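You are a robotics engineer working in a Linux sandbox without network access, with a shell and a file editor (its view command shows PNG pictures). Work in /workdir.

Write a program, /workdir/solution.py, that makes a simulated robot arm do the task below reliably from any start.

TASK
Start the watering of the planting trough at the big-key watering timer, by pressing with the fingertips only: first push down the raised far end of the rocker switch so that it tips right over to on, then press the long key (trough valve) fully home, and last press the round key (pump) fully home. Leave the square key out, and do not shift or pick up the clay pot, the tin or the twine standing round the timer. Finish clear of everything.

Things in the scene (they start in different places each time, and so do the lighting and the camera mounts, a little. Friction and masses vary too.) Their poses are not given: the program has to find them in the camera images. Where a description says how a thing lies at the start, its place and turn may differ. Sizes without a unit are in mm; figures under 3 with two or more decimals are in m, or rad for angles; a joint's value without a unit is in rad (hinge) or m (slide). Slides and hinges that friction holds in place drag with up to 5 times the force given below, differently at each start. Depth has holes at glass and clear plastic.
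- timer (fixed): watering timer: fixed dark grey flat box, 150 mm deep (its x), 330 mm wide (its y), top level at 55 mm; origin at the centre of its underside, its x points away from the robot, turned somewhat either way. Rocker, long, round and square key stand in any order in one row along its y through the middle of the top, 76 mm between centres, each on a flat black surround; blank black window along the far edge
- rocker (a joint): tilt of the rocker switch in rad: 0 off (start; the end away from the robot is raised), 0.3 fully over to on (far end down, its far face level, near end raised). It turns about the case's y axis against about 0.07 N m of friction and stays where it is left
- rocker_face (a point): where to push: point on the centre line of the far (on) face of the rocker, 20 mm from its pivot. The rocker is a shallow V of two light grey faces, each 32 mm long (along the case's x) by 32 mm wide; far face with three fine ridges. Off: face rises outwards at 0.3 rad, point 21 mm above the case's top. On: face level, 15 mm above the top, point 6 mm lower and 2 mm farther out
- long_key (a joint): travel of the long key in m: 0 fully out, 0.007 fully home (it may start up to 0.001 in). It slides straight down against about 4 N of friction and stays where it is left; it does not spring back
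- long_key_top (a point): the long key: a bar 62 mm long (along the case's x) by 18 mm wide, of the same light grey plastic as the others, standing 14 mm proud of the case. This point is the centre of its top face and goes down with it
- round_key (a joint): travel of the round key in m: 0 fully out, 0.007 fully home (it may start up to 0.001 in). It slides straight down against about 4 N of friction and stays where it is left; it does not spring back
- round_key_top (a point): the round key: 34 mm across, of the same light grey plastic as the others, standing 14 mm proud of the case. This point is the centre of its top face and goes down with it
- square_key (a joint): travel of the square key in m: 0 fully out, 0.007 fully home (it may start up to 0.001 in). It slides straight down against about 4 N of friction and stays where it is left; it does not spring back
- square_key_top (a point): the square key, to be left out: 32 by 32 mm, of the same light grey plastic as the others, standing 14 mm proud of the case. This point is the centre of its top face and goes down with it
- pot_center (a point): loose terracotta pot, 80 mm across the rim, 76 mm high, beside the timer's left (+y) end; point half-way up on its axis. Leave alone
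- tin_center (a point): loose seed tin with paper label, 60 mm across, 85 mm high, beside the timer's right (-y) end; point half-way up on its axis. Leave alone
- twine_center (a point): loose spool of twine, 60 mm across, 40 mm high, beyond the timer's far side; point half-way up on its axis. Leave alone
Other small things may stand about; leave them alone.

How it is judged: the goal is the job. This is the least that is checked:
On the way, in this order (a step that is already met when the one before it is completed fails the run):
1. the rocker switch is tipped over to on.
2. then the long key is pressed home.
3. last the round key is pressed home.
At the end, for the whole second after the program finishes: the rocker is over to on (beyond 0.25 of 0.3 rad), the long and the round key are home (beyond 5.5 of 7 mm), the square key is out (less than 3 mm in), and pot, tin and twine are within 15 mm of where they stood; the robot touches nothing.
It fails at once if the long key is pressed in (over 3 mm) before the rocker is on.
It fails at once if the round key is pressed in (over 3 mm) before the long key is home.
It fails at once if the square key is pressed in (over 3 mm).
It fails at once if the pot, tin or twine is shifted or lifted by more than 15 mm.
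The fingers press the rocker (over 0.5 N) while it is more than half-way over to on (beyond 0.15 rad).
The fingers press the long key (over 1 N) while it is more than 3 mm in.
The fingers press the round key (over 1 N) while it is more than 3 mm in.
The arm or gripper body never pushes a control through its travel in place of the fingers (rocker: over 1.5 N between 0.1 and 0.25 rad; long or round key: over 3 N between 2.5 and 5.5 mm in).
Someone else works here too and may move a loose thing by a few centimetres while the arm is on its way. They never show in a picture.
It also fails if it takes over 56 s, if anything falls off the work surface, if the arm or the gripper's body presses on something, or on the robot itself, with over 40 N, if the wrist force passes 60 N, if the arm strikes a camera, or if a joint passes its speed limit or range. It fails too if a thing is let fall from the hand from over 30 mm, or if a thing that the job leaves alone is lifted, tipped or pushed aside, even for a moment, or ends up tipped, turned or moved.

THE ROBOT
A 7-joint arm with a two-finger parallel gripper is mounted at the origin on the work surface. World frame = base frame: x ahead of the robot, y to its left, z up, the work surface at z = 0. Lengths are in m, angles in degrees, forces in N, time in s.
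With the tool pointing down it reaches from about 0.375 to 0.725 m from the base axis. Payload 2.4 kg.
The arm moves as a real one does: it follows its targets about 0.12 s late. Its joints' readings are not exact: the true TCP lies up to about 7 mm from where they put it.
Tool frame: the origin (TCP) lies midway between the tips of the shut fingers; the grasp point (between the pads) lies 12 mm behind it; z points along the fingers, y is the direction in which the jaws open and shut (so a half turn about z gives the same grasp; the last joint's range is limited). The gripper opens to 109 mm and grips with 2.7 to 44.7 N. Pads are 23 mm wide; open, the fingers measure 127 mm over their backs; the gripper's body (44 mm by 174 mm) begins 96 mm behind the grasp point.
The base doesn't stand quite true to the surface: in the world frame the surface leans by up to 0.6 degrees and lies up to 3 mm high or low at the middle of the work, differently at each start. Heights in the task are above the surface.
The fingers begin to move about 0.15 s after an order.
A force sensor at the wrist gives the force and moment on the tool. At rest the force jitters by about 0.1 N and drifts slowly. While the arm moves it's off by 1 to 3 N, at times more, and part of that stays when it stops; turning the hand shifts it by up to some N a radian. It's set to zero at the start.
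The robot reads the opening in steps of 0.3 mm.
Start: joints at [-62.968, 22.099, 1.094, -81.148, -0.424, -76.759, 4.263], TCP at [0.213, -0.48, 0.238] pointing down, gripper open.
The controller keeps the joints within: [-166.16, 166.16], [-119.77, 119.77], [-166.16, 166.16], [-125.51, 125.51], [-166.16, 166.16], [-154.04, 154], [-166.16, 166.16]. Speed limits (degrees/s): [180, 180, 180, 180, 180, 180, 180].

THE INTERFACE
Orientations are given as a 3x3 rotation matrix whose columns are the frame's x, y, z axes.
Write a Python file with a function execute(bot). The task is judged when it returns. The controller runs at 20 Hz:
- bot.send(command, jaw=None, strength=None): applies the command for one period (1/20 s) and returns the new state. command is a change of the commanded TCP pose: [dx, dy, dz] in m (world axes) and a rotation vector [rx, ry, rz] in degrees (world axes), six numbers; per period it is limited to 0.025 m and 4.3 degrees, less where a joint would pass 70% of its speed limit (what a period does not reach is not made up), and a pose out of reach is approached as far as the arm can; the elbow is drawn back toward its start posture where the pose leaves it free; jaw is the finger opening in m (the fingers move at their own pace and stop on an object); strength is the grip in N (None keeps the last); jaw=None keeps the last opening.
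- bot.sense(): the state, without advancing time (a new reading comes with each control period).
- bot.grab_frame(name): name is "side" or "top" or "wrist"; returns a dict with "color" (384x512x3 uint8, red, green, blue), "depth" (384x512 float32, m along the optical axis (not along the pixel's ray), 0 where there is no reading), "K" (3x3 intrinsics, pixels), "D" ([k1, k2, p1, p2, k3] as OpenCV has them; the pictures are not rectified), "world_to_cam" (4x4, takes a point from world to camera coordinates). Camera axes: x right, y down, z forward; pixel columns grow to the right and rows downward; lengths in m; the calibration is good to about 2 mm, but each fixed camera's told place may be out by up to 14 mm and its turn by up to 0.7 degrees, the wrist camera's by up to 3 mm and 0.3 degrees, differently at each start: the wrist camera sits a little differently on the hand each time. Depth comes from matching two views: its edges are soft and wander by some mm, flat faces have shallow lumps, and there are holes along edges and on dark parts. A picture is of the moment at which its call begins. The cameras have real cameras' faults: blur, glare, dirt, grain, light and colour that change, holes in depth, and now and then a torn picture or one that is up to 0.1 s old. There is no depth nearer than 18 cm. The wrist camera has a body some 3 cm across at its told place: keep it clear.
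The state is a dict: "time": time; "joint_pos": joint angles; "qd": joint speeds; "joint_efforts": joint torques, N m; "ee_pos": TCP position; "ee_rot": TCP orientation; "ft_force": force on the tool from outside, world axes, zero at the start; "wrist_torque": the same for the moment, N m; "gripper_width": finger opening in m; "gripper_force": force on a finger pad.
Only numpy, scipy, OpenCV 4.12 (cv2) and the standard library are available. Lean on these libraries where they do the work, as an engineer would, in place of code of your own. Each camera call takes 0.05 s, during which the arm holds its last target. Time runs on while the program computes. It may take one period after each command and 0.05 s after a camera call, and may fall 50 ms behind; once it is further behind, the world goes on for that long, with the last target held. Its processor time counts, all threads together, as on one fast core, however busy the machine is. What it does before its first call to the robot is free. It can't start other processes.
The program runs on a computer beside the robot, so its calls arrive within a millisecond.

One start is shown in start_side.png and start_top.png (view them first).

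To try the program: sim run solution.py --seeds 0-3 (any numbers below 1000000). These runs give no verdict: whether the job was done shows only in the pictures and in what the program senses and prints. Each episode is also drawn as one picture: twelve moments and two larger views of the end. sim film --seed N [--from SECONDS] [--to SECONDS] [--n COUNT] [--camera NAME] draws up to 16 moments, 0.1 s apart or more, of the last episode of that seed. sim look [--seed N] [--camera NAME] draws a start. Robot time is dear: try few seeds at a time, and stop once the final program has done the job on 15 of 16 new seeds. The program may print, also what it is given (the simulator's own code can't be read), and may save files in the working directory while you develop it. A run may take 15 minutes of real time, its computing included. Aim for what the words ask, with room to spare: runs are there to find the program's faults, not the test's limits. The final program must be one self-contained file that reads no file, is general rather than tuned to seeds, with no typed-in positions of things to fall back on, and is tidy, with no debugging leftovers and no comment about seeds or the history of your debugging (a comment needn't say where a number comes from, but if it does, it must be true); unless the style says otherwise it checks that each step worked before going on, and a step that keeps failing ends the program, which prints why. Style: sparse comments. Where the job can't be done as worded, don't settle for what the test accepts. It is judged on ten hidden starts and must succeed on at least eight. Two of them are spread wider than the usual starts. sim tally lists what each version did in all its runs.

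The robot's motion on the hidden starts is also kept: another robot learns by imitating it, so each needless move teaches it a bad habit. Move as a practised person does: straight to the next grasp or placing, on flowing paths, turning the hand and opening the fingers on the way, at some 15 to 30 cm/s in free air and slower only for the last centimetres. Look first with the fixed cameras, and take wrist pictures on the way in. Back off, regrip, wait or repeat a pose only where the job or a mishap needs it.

View /workdir/start_side.png

View /workdir/start_top.png

```bash
cd /workdir; ls -la; sim --help; sim run --help; nproc
```

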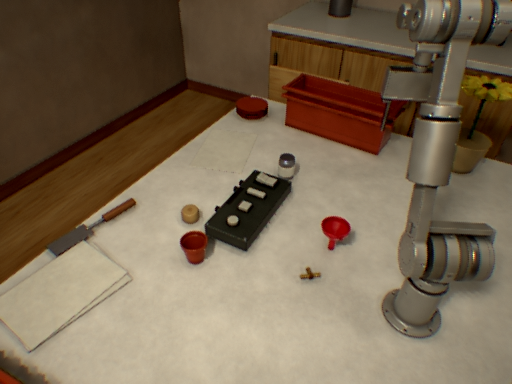

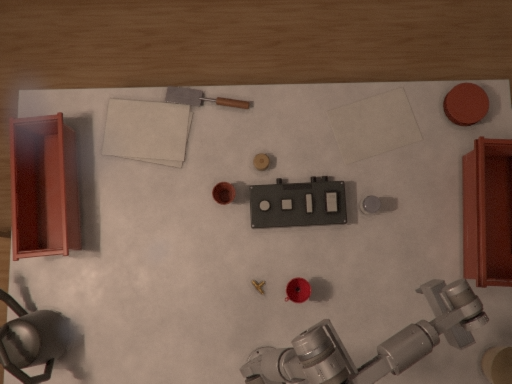

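```text
total 484
drwxr-xr-x  3 agent agent   4096 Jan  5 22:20 .
drwxr-xr-x 23 root  root    4096 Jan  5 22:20 ..
drwxr-xr-x  2 agent agent   4096 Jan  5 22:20 pics
-rw-r--r--  1 agent agent 247284 Jan  1  1970 start_side.png
-rw-r--r--  1 agent agent 229699 Jan  1  1970 start_top.png
usage: sim [-h] {run,look,film,tally} ...

positional arguments:
  {run,look,film,tally}

options:
  -h, --help            show this help message and exit
usage: sim run [-h] [--seeds SEEDS] [--film] program

positional arguments:
  program

options:
  -h, --help     show this help message and exit
  --seeds SEEDS
  --film
4
```

```bash
cd /workdir; mkdir -p d; cat > probe.py <<'E'
import numpy as np, pickle, time
def execute(bot):
    s=bot.sense()
    f={n:bot.grab_frame(n) for n in("top","side","wrist")}
    np.set_printoptions(precision=4,suppress=True)
    print(s)
    for n in f: print(n,f[n]['K'],f[n]['D'],np.linalg.inv(f[n]['world_to_cam']))
    pickle.dump((s,f),open('/workdir/d/p%d.pkl'%(int(f['top']['color'].sum())%100000),'wb'))
E
sim run probe.py --seeds 0-2; ls d pics; sim look --help
```

```text
seed 0: ran (1.45 s)
  peaks (forces smoothed over 0.04 s; joint_speed as a share of its limit): {'wrist_N': 0.06, 'joint_speed': 0.0}
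  printed:
    {'time': 0.0, 'joint_pos': array([-62.8357,  22.1009,   1.2534, -81.1523,  -0.2688, -76.8818,
             4.3399]), 'qd': array([-0.0688, -0.0424, -0.0591,  0.0004,  0.0006,  0.1139,  0.0288]), 'joint_efforts': array([ -0.1571, -23.77  ,  -1.0558,  10.4753,  -0.3778,   0.0563,
             0.0091]), 'ee_pos': array([ 0.2153, -0.4781,  0.2382]), 'ee_rot': array([[ 0.4075, -0.9132,  0.0021],
           [-0.9132, -0.4075,  0.0037],
           [-0.0025, -0.0035, -1.    ]]), 'ft_force': array([0., 0., 0.]), 'wrist_torque': array([-0.0032, -0.0021, -0.0049]), 'gripper_force': 0.0, 'gripper_width': 0.108985}
    top [[484.0533   0.     268.94  ]
     [  0.     484.0533 202.9133]
     [  0.       0.       1.    ]] [-0.0024  0.      0.      0.      0.    ] [[-0.013  -0.9922  0.1243  0.3527]
     [-0.9999  0.0136  0.0037 -0.0379]
     [-0.0054 -0.1242 -0.9922  1.6909]
     [ 0.      0.      0.      1.    ]]
    side [[377.36   0.   244.46]
     [  0.   377.36 210.62]
     [  0.     0.     1.  ]] [-0.0166  0.      0.      0.      0.    ] [[-0.839  -0.3732  0.3959  0.0948]
     [-0.5439  0.5563 -0.6283  0.6949]
     [ 0.0142 -0.7425 -0.6697  0.8347]
     [ 0.      0.      0.      1.    ]]
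    wrist [[266.9867   0.     255.5   ]
     [  0.     270.7733 191.5   ]
     [  0.       0.       1.    ]] [-0.0428 -0.001   0.      0.      0.    ] [[-0.913  -0.3929 -0.1097  0.246 ]
     [-0.4079  0.8772  0.2531 -0.5531]
     [-0.0032  0.2759 -0.9612  0.415 ]
     [ 0.      0.      0.      1.    ]]
seed 1: ran (1.45 s)
  peaks (forces smoothed over 0.04 s; joint_speed as a share of its limit): {'wrist_N': 0.1, 'joint_speed': 0.0}
  printed:
    {'time': 0.0, 'joint_pos': array([-63.1002,  22.2436,   1.2571, -81.3176,  -0.266 , -76.8784,
             4.331 ]), 'qd': array([-0.0702, -0.0094,  0.052 ,  0.041 , -0.0008,  0.0692,  0.0345]), 'joint_efforts': array([  0.1368, -19.0439,  -1.023 ,   8.5125,  -0.3881,   0.0312,
             0.0089]), 'ee_pos': array([ 0.2126, -0.478 ,  0.2359]), 'ee_rot': array([[ 0.4035, -0.915 , -0.0002],
           [-0.915 , -0.4035,  0.0085],
           [-0.0078, -0.0032, -1.    ]]), 'ft_force': array([0., 0., 0.]), 'wrist_torque': array([ 0.0048, -0.011 ,  0.0033]), 'gripper_force': 0.0, 'gripper_width': 0.108985}
    top [[484.0533   0.     268.94  ]
     [  0.     484.0533 202.9133]
     [  0.       0.       1.    ]] [-0.0024  0.      0.      0.      0.    ] [[-0.0198 -0.9922  0.123   0.3392]
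     [-0.9998  0.0208  0.0067 -0.014 ]
     [-0.0092 -0.1229 -0.9924  1.7046]
     [ 0.      0.      0.      1.    ]]
    side [[377.36   0.   244.46]
     [  0.   377.36 210.62]
     [  0.     0.     1.  ]] [-0.0166  0.      0.      0.      0.    ] [[-0.8574 -0.3417  0.3849  0.1014]
     [-0.5146  0.5774 -0.6339  0.7135]
     [-0.0056 -0.7415 -0.6709  0.8465]
     [ 0.      0.      0.      1.    ]]
    wrist [[266.9867   0.     255.5   ]
     [  0.     270.7733 191.5   ]
     [  0.       0.       1.    ]] [-0.0428 -0.001   0.      0.      0.    ] [[-0.9148 -0.3883 -0.1109  0.2434]
     [-0.4038  0.8776  0.2583 -0.5541]
     [-0.003   0.281  -0.9597  0.4123]
     [ 0.      0.      0.      1.    ]]
seed 2: ran (1.45 s)
  peaks (forces smoothed over 0.04 s; joint_speed as a share of its limit): {'wrist_N': 0.1, 'joint_speed': 0.0}
  printed:
    {'time': 0.0, 'joint_pos': array([-62.8363,  22.101 ,   1.251 , -81.1524,  -0.3164, -76.8824,
             4.1895]), 'qd': array([ 0.0777, -0.0002,  0.0441, -0.0536,  0.0762,  0.0427, -0.0492]), 'joint_efforts': array([ -0.1108, -23.7576,  -1.0671,  10.4769,  -0.3779,   0.0616,
            -0.0016]), 'ee_pos': array([ 0.2151, -0.4782,  0.2383]), 'ee_rot': array([[ 0.41  , -0.9121,  0.0014],
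           [-0.9121, -0.41  ,  0.0034],
           [-0.0025, -0.0027, -1.    ]]), 'ft_force': array([0., 0., 0.]), 'wrist_torque': array([ 0.0012,  0.0063, -0.0035]), 'gripper_force': 0.0, 'gripper_width': 0.108985}
    top [[484.0533   0.     268.94  ]
     [  0.     484.0533 202.9133]
     [  0.       0.       1.    ]] [-0.0024  0.      0.      0.      0.    ] [[ 0.0132 -0.9908  0.1344  0.3405]
     [-0.9999 -0.0145 -0.0085 -0.0137]
     [ 0.0103 -0.1343 -0.9909  1.7164]
     [ 0.      0.      0.      1.    ]]
    side [[377.36   0.   244.46]
     [  0.   377.36 210.62]
     [  0.     0.     1.  ]] [-0.0166  0.      0.      0.      0.    ] [[-0.8421 -0.3559  0.4053  0.0914]
     [-0.5393  0.5674 -0.6222  0.7159]
     [-0.0085 -0.7425 -0.6698  0.8703]
     [ 0.      0.      0.      1.    ]]
    wrist [[266.9867   0.     255.5   ]
     [  0.     270.7733 191.5   ]
     [  0.       0.       1.    ]] [-0.0428 -0.001   0.      0.      0.    ] [[-0.9119 -0.3951 -0.111   0.2461]
     [-0.4104  0.8763  0.2525 -0.5531]
     [-0.0025  0.2758 -0.9612  0.4151]
     [ 0.      0.      0.      1.    ]]
3 run
d:
p45320.pkl
p72631.pkl
p77963.pkl

pics:
usage: sim look [-h] [--seed SEED] [--camera CAMERA]

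options:
  -h, --help       show this help message and exit
  --seed SEED
  --camera CAMERA
```

```bash
cd /workdir; cat > v.py <<'E'
import numpy as np,cv2,pickle,glob
def cloud(f):
    h,w=f['depth'].shape
    uv=np.stack(np.meshgrid(np.arange(w),np.arange(h)),-1).reshape(-1,1,2).astype(np.float32)
    r=cv2.undistortPoints(uv,f['K'],np.array(f['D'])).reshape(h,w,2)
    P=np.dstack([r,np.ones((h,w))])*f['depth'][...,None]
    T=np.linalg.inv(f['world_to_cam'])
    return P@T[:3,:3].T+T[:3,3]
if __name__=='__main__':
  rows=[]
  for p in sorted(glob.glob('d/p*.pkl')):
    s,f=pickle.load(open(p,'rb'));r=[]
    for n,(x,y) in(('top',(200,120)),('side',(160,120))):
        z=cloud(f[n])[...,2]
        c=cv2.applyColorMap(np.clip((z+.02)/.12*255,0,255).astype('u1'),cv2.COLORMAP_JET);c[f[n]['depth']==0]=0
        for im in(f[n]['color'][...,::-1],c): r.append(cv2.resize(im[y:y+170,x:x+200],None,fx=2,fy=2,interpolation=0))
    rows.append(np.hstack(r))
  cv2.imwrite('a.png',np.vstack(rows));cv2.imwrite('b.png',f['wrist']['color'][...,::-1])
E
python3 v.py
```

View /workdir/a.png

View /workdir/b.png

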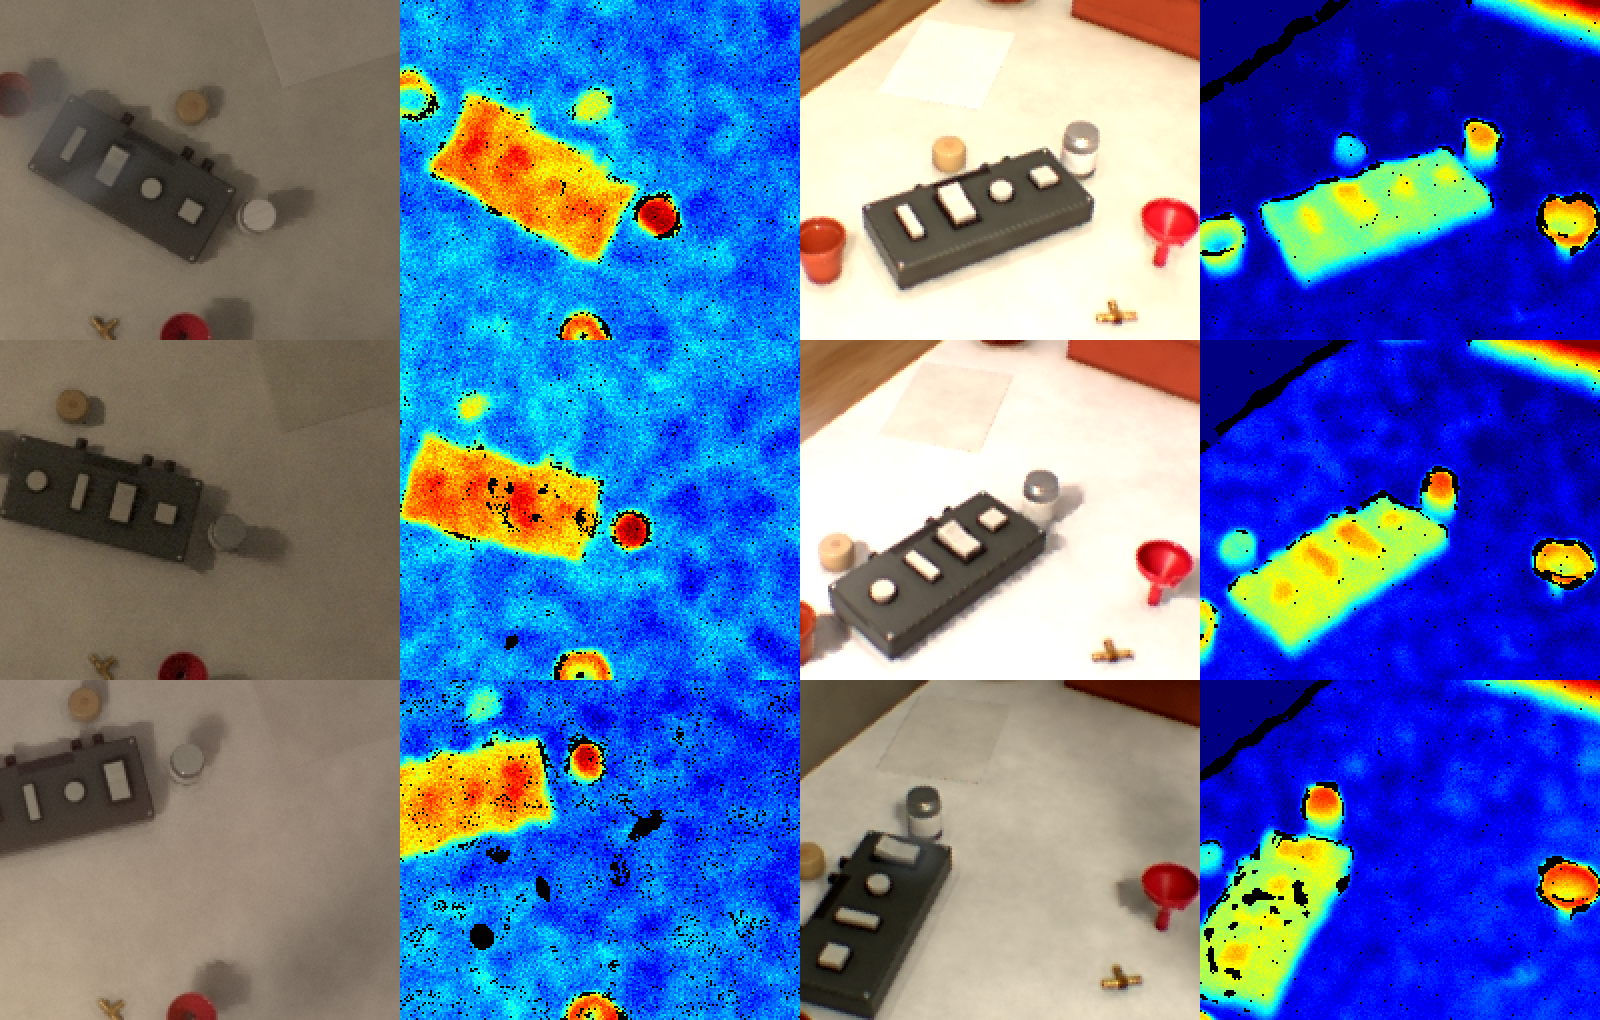

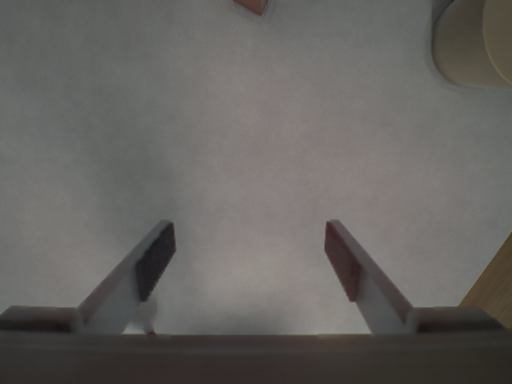

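```bash
cd /workdir; cat > coarse.py <<'E'
import itertools
import cv2
import numpy as np
from scipy.spatial.transform import Rotation

CASE_SIZE = np.array([0.150, 0.330])
CASE_TOP = 0.055
KEY_PROUD = 0.014
SLOTS = 0.076 * (np.arange(4) - 1.5)
KEY_SIZE = {"rocker": (0.063, 0.032), "long": (0.062, 0.018), "round": (0.034, 0.034), "square": (0.032, 0.032)}

def turn(yaw):
    return Rotation.from_euler("z", yaw).as_matrix()

def cloud(frame, step=2):
    v, u = np.nonzero(frame["depth"][::step, ::step] > 0)
    v, u = v * step, u * step
    rays = cv2.undistortPoints(np.c_[u, v].astype(float)[:, None], frame["K"], np.asarray(frame["D"]))[:, 0]
    pose = np.linalg.inv(frame["world_to_cam"])
    return (np.c_[rays, np.ones(len(u))] * frame["depth"][v, u, None]) @ pose[:3, :3].T + pose[:3, 3]

def project(frame, points):
    w2c = frame["world_to_cam"]
    p = points @ w2c[:3,:3].T + w2c[:3,3]
    return cv2.projectPoints(p.reshape(-1,3), np.zeros(3), np.zeros(3), frame["K"], np.asarray(frame["D"]))[0][:,0]

def fit_plane(points):
    design = np.c_[points[:, :2], np.ones(len(points))]
    plane = np.array([0, 0, np.median(points[:, 2])])
    for band in (0.02, 0.012, 0.008):
        near = abs(design @ plane - points[:, 2]) < band
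        plane = np.linalg.lstsq(design[near], points[near, 2], rcond=None)[0]
    return plane

def find_case(frame):
    cell, low, shape = 0.005, np.array([0.2, -0.5]), (140, 200)
    points = cloud(frame, 1)
    index = np.rint((points[:, :2] - low) / cell).astype(int)
    inside = np.all((index >= 0) & (index < shape), axis=1)
    points, index = points[inside], index[inside]
    plane = fit_plane(points[abs(points[:, 2]) < 0.04][::5])
    height = points[:, 2] - points[:, :2] @ plane[:2] - plane[2]
    grid = np.zeros(shape, np.float32)
    grid[tuple(index.T)] = np.where((height > 0.035) & (height < 0.09), 1, -1)
    span = np.arange(-42, 43) * cell
    offsets = np.stack(np.meshgrid(span, span, indexing="ij"), -1)
    found = []
    for yaw in np.radians(np.arange(-70, 71, 2.5)):
        beyond = (abs(offsets @ turn(yaw)[:2, :2]) - CASE_SIZE / 2).max(-1)
        kernel = np.select([beyond < 0, beyond < 0.02], [1, -1]).astype(np.float32)
        score = cv2.filter2D(grid, -1, kernel / abs(kernel).sum(), borderType=cv2.BORDER_CONSTANT)
        _, best, _, (col, row) = cv2.minMaxLoc(score)
        found.append((best, yaw, row, col))
    best, yaw, row, col = max(found)
    xy = low + cell * np.array([row, col])
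    return best, np.r_[xy, xy @ plane[:2] + plane[2] + CASE_TOP], yaw

def unwarp(frame, centre, yaw, half, cell):
    """rows run along x, columns along y"""
    n = np.rint(np.array(half) / cell).astype(int)
    axes = turn(yaw)
    corner = centre - axes[:, :2] @ (n * cell)
    w2c = frame["world_to_cam"]
    to_ray = w2c[:3, :3] @ np.c_[axes[:, 1] * cell, axes[:, 0] * cell, corner]
    to_ray[:, 2] += w2c[:3, 3]
    maps = cv2.initUndistortRectifyMap(frame["K"], np.asarray(frame["D"]), np.linalg.inv(to_ray), np.eye(3), (2*n[1]+1, 2*n[0]+1), cv2.CV_32FC1)
    return cv2.remap(cv2.cvtColor(frame["color"], cv2.COLOR_RGB2GRAY), *maps, cv2.INTER_LINEAR)

def template(name, cell):
    x, y = np.meshgrid(np.arange(-22, 23) * cell, np.arange(-15, 16) * cell, indexing="ij")
    a, b = np.array(KEY_SIZE[name]) / 2
    beyond = np.hypot(x, y) - a if name == "round" else np.maximum(abs(x) - a, abs(y) - b)
    return np.clip(0.5 - beyond / 0.004, 0, 1).astype(np.float32)

def find_row(frame, centre, yaw):
    cell = 0.002
    found = []
    for y in yaw + np.radians(np.arange(-4.5, 5, 1.5)):
        im = unwarp(frame, centre + [0, 0, KEY_PROUD], y, (0.044 + 0.024, 0.114 + 0.03 + 0.024), cell).astype(np.float32)
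        m = {n: cv2.matchTemplate(im, template(n, cell), cv2.TM_CCOEFF_NORMED) for n in KEY_SIZE}
        for order in itertools.permutations(KEY_SIZE):
            s = sum(m[n][:, 38*i:38*i+25] for i, n in enumerate(order)) / 4
            _, best, _, (c, r) = cv2.minMaxLoc(s)
            found.append((best, y, order, r, c))
    best, y, order, r, c = max(found)
    return best, centre + turn(y) @ [(r-12)*cell, (c-12)*cell, 0], y, order, best-max(f[0] for f in found if f[2]!=order), best-max(f[0] for f in found if f[2].index('rocker')!=order.index('rocker'))
E
cat > t.py <<'E'
from coarse import *
import pickle,glob,time
np.set_printoptions(precision=4,suppress=True)
for p in sorted(glob.glob('d/p*.pkl')):
    s,f=pickle.load(open(p,'rb'))
    for n in('top','side'):
        t=time.process_time();a=find_case(f[n]);t1=time.process_time();b=find_row(f[n],*a[1:]);print(n,a,'\n    ',b,t1-t,time.process_time()-t1)
E
python3 t.py
```

```text
top (0.8727337121963501, array([ 0.54  , -0.02  ,  0.0671]), np.float64(-0.5235987755982988)) 
     (0.9130752682685852, array([ 0.5372, -0.0207,  0.0671]), np.float64(-0.5497787143782138), ('square', 'round', 'rocker', 'long'), 0.023274540901184082, 0.11471688747406006) 0.53285044 0.015105289999999938
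side (0.7330251932144165, array([ 0.53  , -0.025 ,  0.0406]), np.float64(-0.5235987755982988)) 
     (0.9048396944999695, array([ 0.5268, -0.0185,  0.0406]), np.float64(-0.5235987755982988), ('square', 'round', 'rocker', 'long'), 0.015403151512145996, 0.12201857566833496) 0.46782703999999997 0.013581459999999934
top (0.845090389251709, array([0.58  , 0.035 , 0.0686]), np.float64(-0.2181661564992912)) 
     (0.9678134322166443, array([0.5785, 0.0374, 0.0686]), np.float64(-0.24434609527920614), ('square', 'rocker', 'long', 'round'), 0.02386486530303955, 0.14392513036727905) 0.46196572000000025 0.01358214000000002
side (0.7205829620361328, array([0.585 , 0.035 , 0.0493]), np.float64(-0.2617993877991494)) 
     (0.9046902060508728, array([0.5815, 0.0461, 0.0493]), np.float64(-0.23561944901923446), ('square', 'rocker', 'long', 'round'), 0.01738762855529785, 0.09546226263046265) 0.46288808000000037 0.013921239999999724
top (0.8447359204292297, array([0.635 , 0.14  , 0.0645]), np.float64(0.2181661564992912)) 
     (0.9596954584121704, array([0.6307, 0.1411, 0.0645]), np.float64(0.2181661564992912), ('rocker', 'round', 'long', 'square'), 0.023383617401123047, 0.14082199335098267) 0.46194428 0.013718930000000018
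side (0.708613932132721, array([0.645 , 0.11  , 0.0494]), np.float64(0.2181661564992912)) 
     (0.9091395139694214, array([0.637 , 0.1185, 0.0494]), np.float64(0.2181661564992912), ('rocker', 'round', 'long', 'square'), 0.016615986824035645, 0.07465440034866333) 0.46719693000000007 0.01387318999999998
```

```bash
cd /workdir; cat coarse.py > probe2.py; cat >> probe2.py <<'E'
import pickle
def execute(bot):
    np.set_printoptions(precision=4,suppress=True,linewidth=150)
    top=bot.grab_frame('top')
    _,c,yaw=find_case(top); _,c,yaw,order,*_=find_row(top,c,yaw)
    s=bot.sense(); st={'p':s['ee_pos'].copy(),'R':Rotation.from_matrix(s['ee_rot'])}
    rec=[];log=[]
    def send(p,R):
        s=bot.send(np.r_[p-st['p'],(R*st['R'].inv()).as_rotvec(degrees=True)],jaw=0,strength=30); st['p']=p;st['R']=R
        log.append(np.r_[s['time'],p,s['ee_pos'],s['ft_force'],s['gripper_width']]);return s
    def move(g,R1,T,look=False):
        p0,R0=st['p'],st['R'];t0=bot.sense()['time'];k=0
        while True:
            u=min(1,(bot.sense()['time']+.05-t0)/T);w=u*u*(3-2*u)
            s=send(p0+(g-p0)*w,Rotation.from_rotvec((R1*R0.inv()).as_rotvec()*w)*R0);k+=1
            if look and u>.45 and k%3==0: rec.append((s,bot.grab_frame('wrist')))
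            if u>=1:break
    R=Rotation.from_matrix(turn(yaw)@np.diag([1,-1,-1]))
    key=lambda n,x,z:c+turn(yaw)@[x,SLOTS[order.index(n)],z]
    move(key('rocker',.0,.09),R,3.5,True)
    for i in range(6): s=send(st['p'],R)
    f=bot.grab_frame('wrist');rec.append((s,f))
    P=(cloud(f)-c)@turn(yaw);m=(abs(P[:,0])<.065)&(abs(P[:,1])<.15)&(abs(P[:,2])<.03)
    c0=c.copy();c[2]+=np.median(P[m,2])
    r=find_row(f,c,yaw);print(c0,yaw,order,r)
    if r[3].index('rocker')==order.index('rocker'):
      c,yaw=r[1:3]
      for n,x,z in(('rocker',.021,.025),('long',0,.014),('round',0,.014)):
        move(key(n,x,.04),R,1.2)
        move(key(n,x,z+.008),R,.5)
        for i in range(4): s=send(st['p'],R)
        f0=s['ft_force'][2]
        for i in range(45):
            s=send(st['p']-[0,0,.0007],R)
            print(n,'%.1f %.1f'%((st['p'][2]-c[2])*1e3,(s['ee_pos'][2]-c[2])*1e3),s['ft_force'].round(1),((s['ee_pos']-st['p'])[:2]*1e3).round(1))
            if s['ft_force'][2]-f0>(16 if n=='rocker' else 23):break
        rec.append((s,bot.grab_frame('wrist')))
        move(key(n,x,.04),R,.5)
      move(key(n,x,.12),R,1)
      rec.append((s,bot.grab_frame('wrist')))
    pickle.dump((c,yaw,order,rec,np.array(log)),open('/workdir/d/w%d.pkl'%(int(top['color'].sum())%100000),'wb'))
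E
sim run probe2.py --seeds 0; ls d pics
```

```text
seed 0: ran (18.33 s, 0.13 s of it while the program computed)
  peaks (forces smoothed over 0.04 s; joint_speed as a share of its limit): {'wrist_N': 32.07, 'joint_speed': 0.21}
  printed:
    [ 0.5372 -0.0207  0.0672] -0.5497787143782138 ('square', 'round', 'rocker', 'long') (0.8141061067581177, array([ 0.5266, -0.0191,  0.0522]), np.float64(-0.5235987755982988), ('square', 'round', 'rocker', 'long'), 0.03609180450439453, 0.12724411487579346)
    rocker 32.3 33.0 [-1.  -0.   0.1] [-4.3 -3.2]
    rocker 31.6 32.8 [-0.9 -0.   0.2] [-4.3 -3.2]
    rocker 30.9 32.4 [-1.  -0.1  0.1] [-4.2 -3.2]
    rocker 30.2 31.9 [-1.2 -0.  -0.1] [-4.  -3.2]
    rocker 29.5 31.3 [-0.9 -0.1  0.1] [-3.8 -3.1]
    rocker 28.8 30.8 [-0.8 -0.  -0. ] [-3.5 -3.1]
    rocker 28.1 30.2 [-1.  -0.1  0. ] [-3.3 -3.1]
    rocker 27.4 29.6 [-0.9 -0.1  0.1] [-3.  -3.1]
    rocker 26.7 28.9 [-1.  -0.2  0.2] [-3.1 -3.1]
    rocker 26.0 28.1 [-0.9 -0.1  0.1] [-3.2 -3.1]
    rocker 25.3 27.4 [-1.   0.1  0.1] [-3.3 -3.1]
    rocker 24.6 26.6 [-0.5 -0.1  0.1] [-3.4 -3.1]
    rocker 23.9 25.9 [-0.8 -0.1  0.2] [-3.4 -3.1]
    rocker 23.2 25.2 [-1.  0.  0.] [-3.5 -3.1]
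    rocker 22.5 24.5 [-1.2  0.2  2.8] [-3.5 -3.2]
    rocker 21.8 24.4 [-2.4  0.5  6. ] [-3.4 -3.2]
    rocker 21.1 24.2 [-3.   0.6  8. ] [-3.4 -3.2]
    rocker 20.4 23.8 [-2.9  0.4  8. ] [-3.2 -3.3]
    rocker 19.7 23.2 [-2.5 -0.1  8. ] [-3.  -3.4]
    rocker 19.0 22.7 [-2.3  0.1  8. ] [-2.8 -3.5]
    rocker 18.3 22.1 [-2.4  0.1  8.3] [-2.6 -3.6]
    rocker 17.6 21.5 [-2.2  0.1  8.4] [-2.4 -3.7]
    rocker 16.9 20.8 [-1.7  0.1  8.2] [-2.2 -3.9]
    rocker 16.2 20.2 [-1.4 -0.2  8.3] [-2. -4.]
    rocker 15.5 19.6 [-1.3 -0.4  8.2] [-1.9 -4.1]
    rocker 14.8 18.9 [-1.1 -0.5  8.4] [-1.7 -4.2]
    rocker 14.1 18.3 [-1.1 -0.3  8.4] [-1.6 -4.2]
    rocker 13.4 17.6 [-0.9 -0.2  8.4] [-1.4 -4.3]
    rocker 12.7 16.9 [-1.  -0.2  8.6] [-1.3 -4.4]
    rocker 12.0 16.4 [-0.7 -0.1 11.9] [-1.2 -4.5]
    rocker 11.3 16.3 [-1.8 -0.1 15.1] [-1.2 -4.5]
    rocker 10.6 16.2 [-2.8  0.  17.7] [-1.2 -4.5]
    long 21.3 22.5 [-0.9 -0.   0. ] [-3.6 -3.2]
    long 20.6 22.3 [-1.   0.   0.2] [-3.5 -3.2]
    long 19.9 21.8 [-0.8 -0.1  0.1] [-3.5 -3.2]
    long 19.2 21.2 [-0.7 -0.1 -0. ] [-3.6 -3.2]
    long 18.5 20.5 [-1.  -0.1  0.1] [-3.6 -3.1]
    long 17.8 19.8 [-0.7 -0.1  0.1] [-3.6 -3.1]
    long 17.1 19.0 [-0.6 -0.   0.1] [-3.6 -3.1]
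    long 16.4 18.3 [-0.7 -0.   0.1] [-3.6 -3.1]
    long 15.7 17.6 [-0.8 -0.1  0.1] [-3.6 -3.1]
    long 15.0 16.9 [-0.7 -0.3  0.2] [-3.6 -3.1]
    long 14.3 16.2 [-0.6 -0.   0.4] [-3.6 -3.1]
    long 13.6 15.5 [-0.8 -0.2 -0. ] [-3.6 -3.1]
    long 12.9 14.9 [-1.6  0.   4.6] [-3.7 -3.1]
    long 12.2 14.8 [-2.4  0.1  6.1] [-3.6 -3.1]
    long 11.5 14.5 [-2.8  0.1  6.6] [-3.6 -3.1]
    long 10.8 13.8 [-2.6 -0.1  6. ] [-3.6 -3.1]
    long 10.1 13.2 [-2.6  0.1  6.1] [-3.6 -3.1]
    long 9.4 12.5 [-2.7 -0.1  6.2] [-3.6 -3.1]
    long 8.7 11.8 [-2.7 -0.1  5.9] [-3.6 -3.1]
    long 8.0 11.1 [-2.8 -0.2  6.1] [-3.6 -3.1]
    long 7.3 10.4 [-2.9  0.2  5.9] [-3.6 -3.1]
    long 6.6 9.7 [-2.8  0.3  6.1] [-3.7 -3.1]
    long 5.9 9.0 [-2.9 -0.   6. ] [-3.7 -3.1]
    long 5.2 8.3 [-3.5  0.2  9.6] [-3.7 -3.1]
    long 4.5 8.3 [-4.5  0.2 12.4] [-3.7 -3.1]
    long 3.8 8.2 [-5.3  0.6 15.1] [-3.7 -3.1]
    long 3.1 8.1 [-6.3  0.5 17.9] [-3.7 -3.1]
    long 2.4 8.1 [-7.3  0.5 21.1] [-3.7 -3.1]
    long 1.7 8.0 [-8.1  0.6 23.7] [-3.7 -3.1]
    round 21.3 22.6 [-1.   0.   0.4] [-3.4 -2. ]
    round 20.6 22.3 [-0.9  0.1  0.2] [-3.4 -2.3]
    round 19.9 21.8 [-0.9  0.1  0.3] [-3.4 -2.5]
    round 19.2 21.2 [-1.  -0.   0.2] [-3.5 -2.7]
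    round 18.5 20.5 [-0.9  0.   0.1] [-3.6 -2.8]
    round 17.8 19.7 [-0.9  0.   0.2] [-3.6 -2.9]
    round 17.1 19.0 [-0.9 -0.2  0. ] [-3.6 -3. ]
    round 16.4 18.3 [-0.8 -0.2 -0.3] [-3.6 -3.1]
    round 15.7 17.6 [-0.9 -0.   0.2] [-3.6 -3.1]
    round 15.0 16.9 [-0.6  0.   0.3] [-3.6 -3.2]
    round 14.3 16.2 [-0.7  0.1 -0.2] [-3.6 -3.2]
    round 13.6 15.5 [-0.9 -0.3 -0. ] [-3.6 -3.2]
    round 12.9 15.0 [-1.6  0.5  5.3] [-3.7 -3.3]
    round 12.2 14.9 [-2.7  1.   9.2] [-3.7 -3.3]
    round 11.5 14.8 [-3.8  1.5 12.1] [-3.7 -3.3]
    round 10.8 14.4 [-4.1  1.5 11.8] [-3.7 -3.3]
    round 10.1 13.8 [-4.1  1.4 11.7] [-3.7 -3.3]
    round 9.4 13.1 [-3.9  1.6 11.8] [-3.7 -3.3]
    round 8.7 12.5 [-4.1  1.8 11.8] [-3.7 -3.3]
    round 8.0 11.8 [-4.   1.6 11.9] [-3.7 -3.3]
    round 7.3 11.1 [-4.2  2.1 12. ] [-3.7 -3.3]
    round 6.6 10.3 [-4.2  2.  11.9] [-3.7 -3.3]
    round 5.9 9.6 [-4.1  2.1 11.9] [-3.7 -3.3]
    round 5.2 8.9 [-3.9  1.8 11.8] [-3.7 -3.3]
    round 4.5 8.2 [-3.9  2.1 11.9] [-3.7 -3.3]
    round 3.8 8.1 [-5.3  2.9 19. ] [-3.7 -3.3]
    round 3.1 8.0 [-6.6  3.2 23. ] [-3.7 -3.3]
    round 2.4 7.9 [-7.6  3.8 26.8] [-3.7 -3.3]
seed 0 drawn, picture: /workdir/pics/film_4_0.png
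1 run
d:
p45320.pkl
p72631.pkl
p77963.pkl
w45320.pkl

pics:
film_4_0.png
```

```bash
cd /workdir; cat > t2.py <<'E'
from coarse import *
import pickle
np.set_printoptions(precision=4,suppress=True,linewidth=160)
c,yaw,order,rec,log=pickle.load(open('d/w45320.pkl','rb'))
ims=[]
for s,f in rec:
    T=np.linalg.inv(f['world_to_cam'])
    P=(cloud(f)-c)@turn(yaw);m=(abs(P[:,0])<.065)&(abs(P[:,1])<.15)&(abs(P[:,2])<.03)
    print(s['time'],s['ee_pos'],(T[:3,3]-s['ee_pos'])@s['ee_rot'],m.sum(),np.median(P[m,2]).round(4),find_row(f,c,yaw))
    ims.append(f['color'][...,::-1])
ims=ims[::2][:5]+ims[-7:]
cv2.imwrite('a.png',np.vstack([np.hstack(ims[i:i+4]) for i in(0,4,8)]))
print(log[:75:4])
E
python3 t2.py
```

View /workdir/a.png

View /workdir/pics/film_4_0.png

```text
1.8333 [ 0.3535 -0.2784  0.2054] [ 0.0806  0.002  -0.177 ] 3398 0.0025 (0.6004419326782227, array([ 0.5319, -0.006 ,  0.0522]), np.float64(-0.5235987755982988), ('square', 'round', 'rocker', 'long'), 0.021285831928253174, 0.021285831928253174)
2.0333 [ 0.3778 -0.2433  0.2002] [ 0.0806  0.002  -0.177 ] 3982 0.0021 (0.5801916122436523, array([ 0.5296, -0.0139,  0.0522]), np.float64(-0.5235987755982988), ('square', 'round', 'rocker', 'long'), 0.0184287428855896, 0.035975635051727295)
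2.2333 [ 0.4074 -0.2012  0.194 ] [ 0.0806  0.002  -0.177 ] 4895 0.0018 (0.7599139213562012, array([ 0.5269, -0.0147,  0.0522]), np.float64(-0.5235987755982988), ('square', 'round', 'rocker', 'long'), 0.022583365440368652, 0.06382894515991211)
2.4333 [ 0.4351 -0.1587  0.186 ] [ 0.0806  0.002  -0.177 ] 5635 0.0015 (0.8361331224441528, array([ 0.5316, -0.0105,  0.0522]), np.float64(-0.5235987755982988), ('square', 'round', 'rocker', 'long'), 0.021227896213531494, 0.09646797180175781)
2.6333 [ 0.4631 -0.1173  0.1797] [ 0.0812  0.0109 -0.1782] 6014 0.0012 (0.8680962324142456, array([ 0.5259, -0.0164,  0.0522]), np.float64(-0.5235987755982988), ('square', 'round', 'rocker', 'long'), 0.025350868701934814, 0.11695468425750732)
2.8333 [ 0.4872 -0.0864  0.1738] [ 0.0806  0.002  -0.177 ] 6230 0.0008 (0.8688439130783081, array([ 0.5259, -0.0164,  0.0522]), np.float64(-0.5235987755982988), ('square', 'round', 'rocker', 'long'), 0.026321768760681152, 0.1339864730834961)
3.0333 [ 0.5105 -0.05    0.1685] [ 0.0806  0.002  -0.177 ] 6631 0.0005 (0.8678511381149292, array([ 0.5259, -0.0164,  0.0522]), np.float64(-0.5235987755982988), ('square', 'round', 'rocker', 'long'), 0.02459430694580078, 0.13673663139343262)
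3.2333 [ 0.5278 -0.0287  0.1639] [ 0.0806  0.002  -0.177 ] 6722 0.0004 (0.8445281386375427, array([ 0.5249, -0.0181,  0.0522]), np.float64(-0.5235987755982988), ('square', 'round', 'rocker', 'long'), 0.031076788902282715, 0.14420413970947266)
3.4333 [ 0.5423 -0.0066  0.1603] [ 0.0805  0.0069 -0.1775] 6848 0.0003 (0.8596019744873047, array([ 0.5286, -0.0157,  0.0522]), np.float64(-0.5235987755982988), ('square', 'round', 'rocker', 'long'), 0.03459763526916504, 0.142555832862854)
3.6333 [0.5501 0.0063 0.1582] [ 0.0806  0.002  -0.177 ] 6934 0.0002 (0.8345574140548706, array([ 0.5266, -0.0191,  0.0522]), np.float64(-0.5235987755982988), ('square', 'round', 'rocker', 'long'), 0.035017430782318115, 0.13714998960494995)
4.0333 [0.5526 0.0083 0.1576] [ 0.0806  0.002  -0.177 ] 6880 0.0002 (0.8141061067581177, array([ 0.5266, -0.0191,  0.0522]), np.float64(-0.5235987755982988), ('square', 'round', 'rocker', 'long'), 0.036091744899749756, 0.12729686498641968)
7.6833 [ 0.5626 -0.0012  0.0684] [ 0.0806  0.002  -0.177 ] 11154 0.0005 (0.5044018030166626, array([ 0.5266, -0.0191,  0.0522]), np.float64(-0.5235987755982988), ('square', 'round', 'rocker', 'long'), 0.036554694175720215, 0.05865907669067383)
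11.5833 [0.5799 0.0765 0.0602] [ 0.0806  0.002  -0.177 ] 11090 0.0004 (0.4327518045902252, array([ 0.5266, -0.0191,  0.0522]), np.float64(-0.5497787143782138), ('square', 'round', 'rocker', 'long'), 0.01758795976638794, 0.0824480950832367)
15.4333 [ 0.5039 -0.0553  0.0601] [ 0.0806  0.002  -0.1771] 13778 0.001 (0.5165997743606567, array([ 0.5283, -0.0202,  0.0522]), np.float64(-0.5497787143782138), ('square', 'round', 'rocker', 'long'), 0.017612844705581665, 0.02047830820083618)
15.4333 [ 0.5039 -0.0553  0.0601] [ 0.0806  0.0014 -0.2864] 6818 0.0004 (0.8458155989646912, array([ 0.5266, -0.0191,  0.0522]), np.float64(-0.5235987755982988), ('square', 'round', 'rocker', 'long'), 0.03178548812866211, 0.10519677400588989)
[[ 0.2333  0.2155 -0.4778  0.2382  0.2153 -0.4781  0.2383 -0.1194 -0.0514 -0.0763  0.109 ]
 [ 0.4333  0.2203 -0.4709  0.2371  0.2158 -0.4786  0.239  -0.0984 -0.3032  0.1752  0.0998]
 [ 0.6333  0.2308 -0.4559  0.2346  0.2206 -0.4671  0.2367 -0.3207  0.0973 -0.2591  0.0712]
 [ 0.8333  0.2463 -0.4337  0.2309  0.2344 -0.4483  0.2334 -0.8448 -0.477   0.1815  0.0418]
 [ 1.0333  0.266  -0.4054  0.2263  0.2525 -0.423   0.2292 -0.0948  0.2589  0.4807  0.0123]
 [ 1.2333  0.2892 -0.3723  0.2208  0.2739 -0.3924  0.2241 -0.3275  0.0557 -0.1914  0.0003]
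 [ 1.4333  0.315  -0.3353  0.2146  0.2984 -0.3574  0.2184 -0.1217 -0.6792 -0.2141  0.0003]
 [ 1.6333  0.3427 -0.2955  0.2081  0.3251 -0.3191  0.2121 -0.3145 -0.0747  0.7059  0.0003]
 [ 1.8333  0.3716 -0.2541  0.2012  0.3535 -0.2784  0.2054 -0.469   0.0821 -0.0622  0.0003]
 [ 2.1333  0.4154 -0.1914  0.1908  0.3972 -0.2169  0.1973  1.6539  5.2331  0.4458  0.0003]
 [ 2.3833  0.4507 -0.1408  0.1824  0.4287 -0.1674  0.1882 -0.8969 -0.4582 -0.3406  0.0003]
 [ 2.6333  0.4833 -0.0941  0.1747  0.4631 -0.1173  0.1797 -0.7984 -0.5437 -0.0518  0.0003]
 [ 2.9333  0.5168 -0.0461  0.1668  0.4999 -0.0668  0.1711  0.082   0.2661  0.0671  0.0003]
 [ 3.1833  0.5382 -0.0154  0.1617  0.5226 -0.033   0.1652 -1.7605 -0.0177 -0.4169  0.0003]
 [ 3.4333  0.5521  0.0046  0.1584  0.5423 -0.0066  0.1603 -0.8873  0.0783  0.4201  0.0003]
 [ 3.7333  0.5571  0.0117  0.1572  0.5537  0.0092  0.1577  0.3962  0.4397 -0.3395  0.0003]
 [ 3.9333  0.5571  0.0117  0.1572  0.553   0.0085  0.1576 -1.0119 -0.008  -0.4034  0.0003]
 [ 4.1833  0.5572  0.0116  0.1559  0.5531  0.0084  0.1575 -0.8995 -0.1606 -0.0513  0.0003]
 [ 4.3833  0.5581  0.0104  0.147   0.5554  0.008   0.1538 -1.135   0.0804  0.2298  0.0003]]
```

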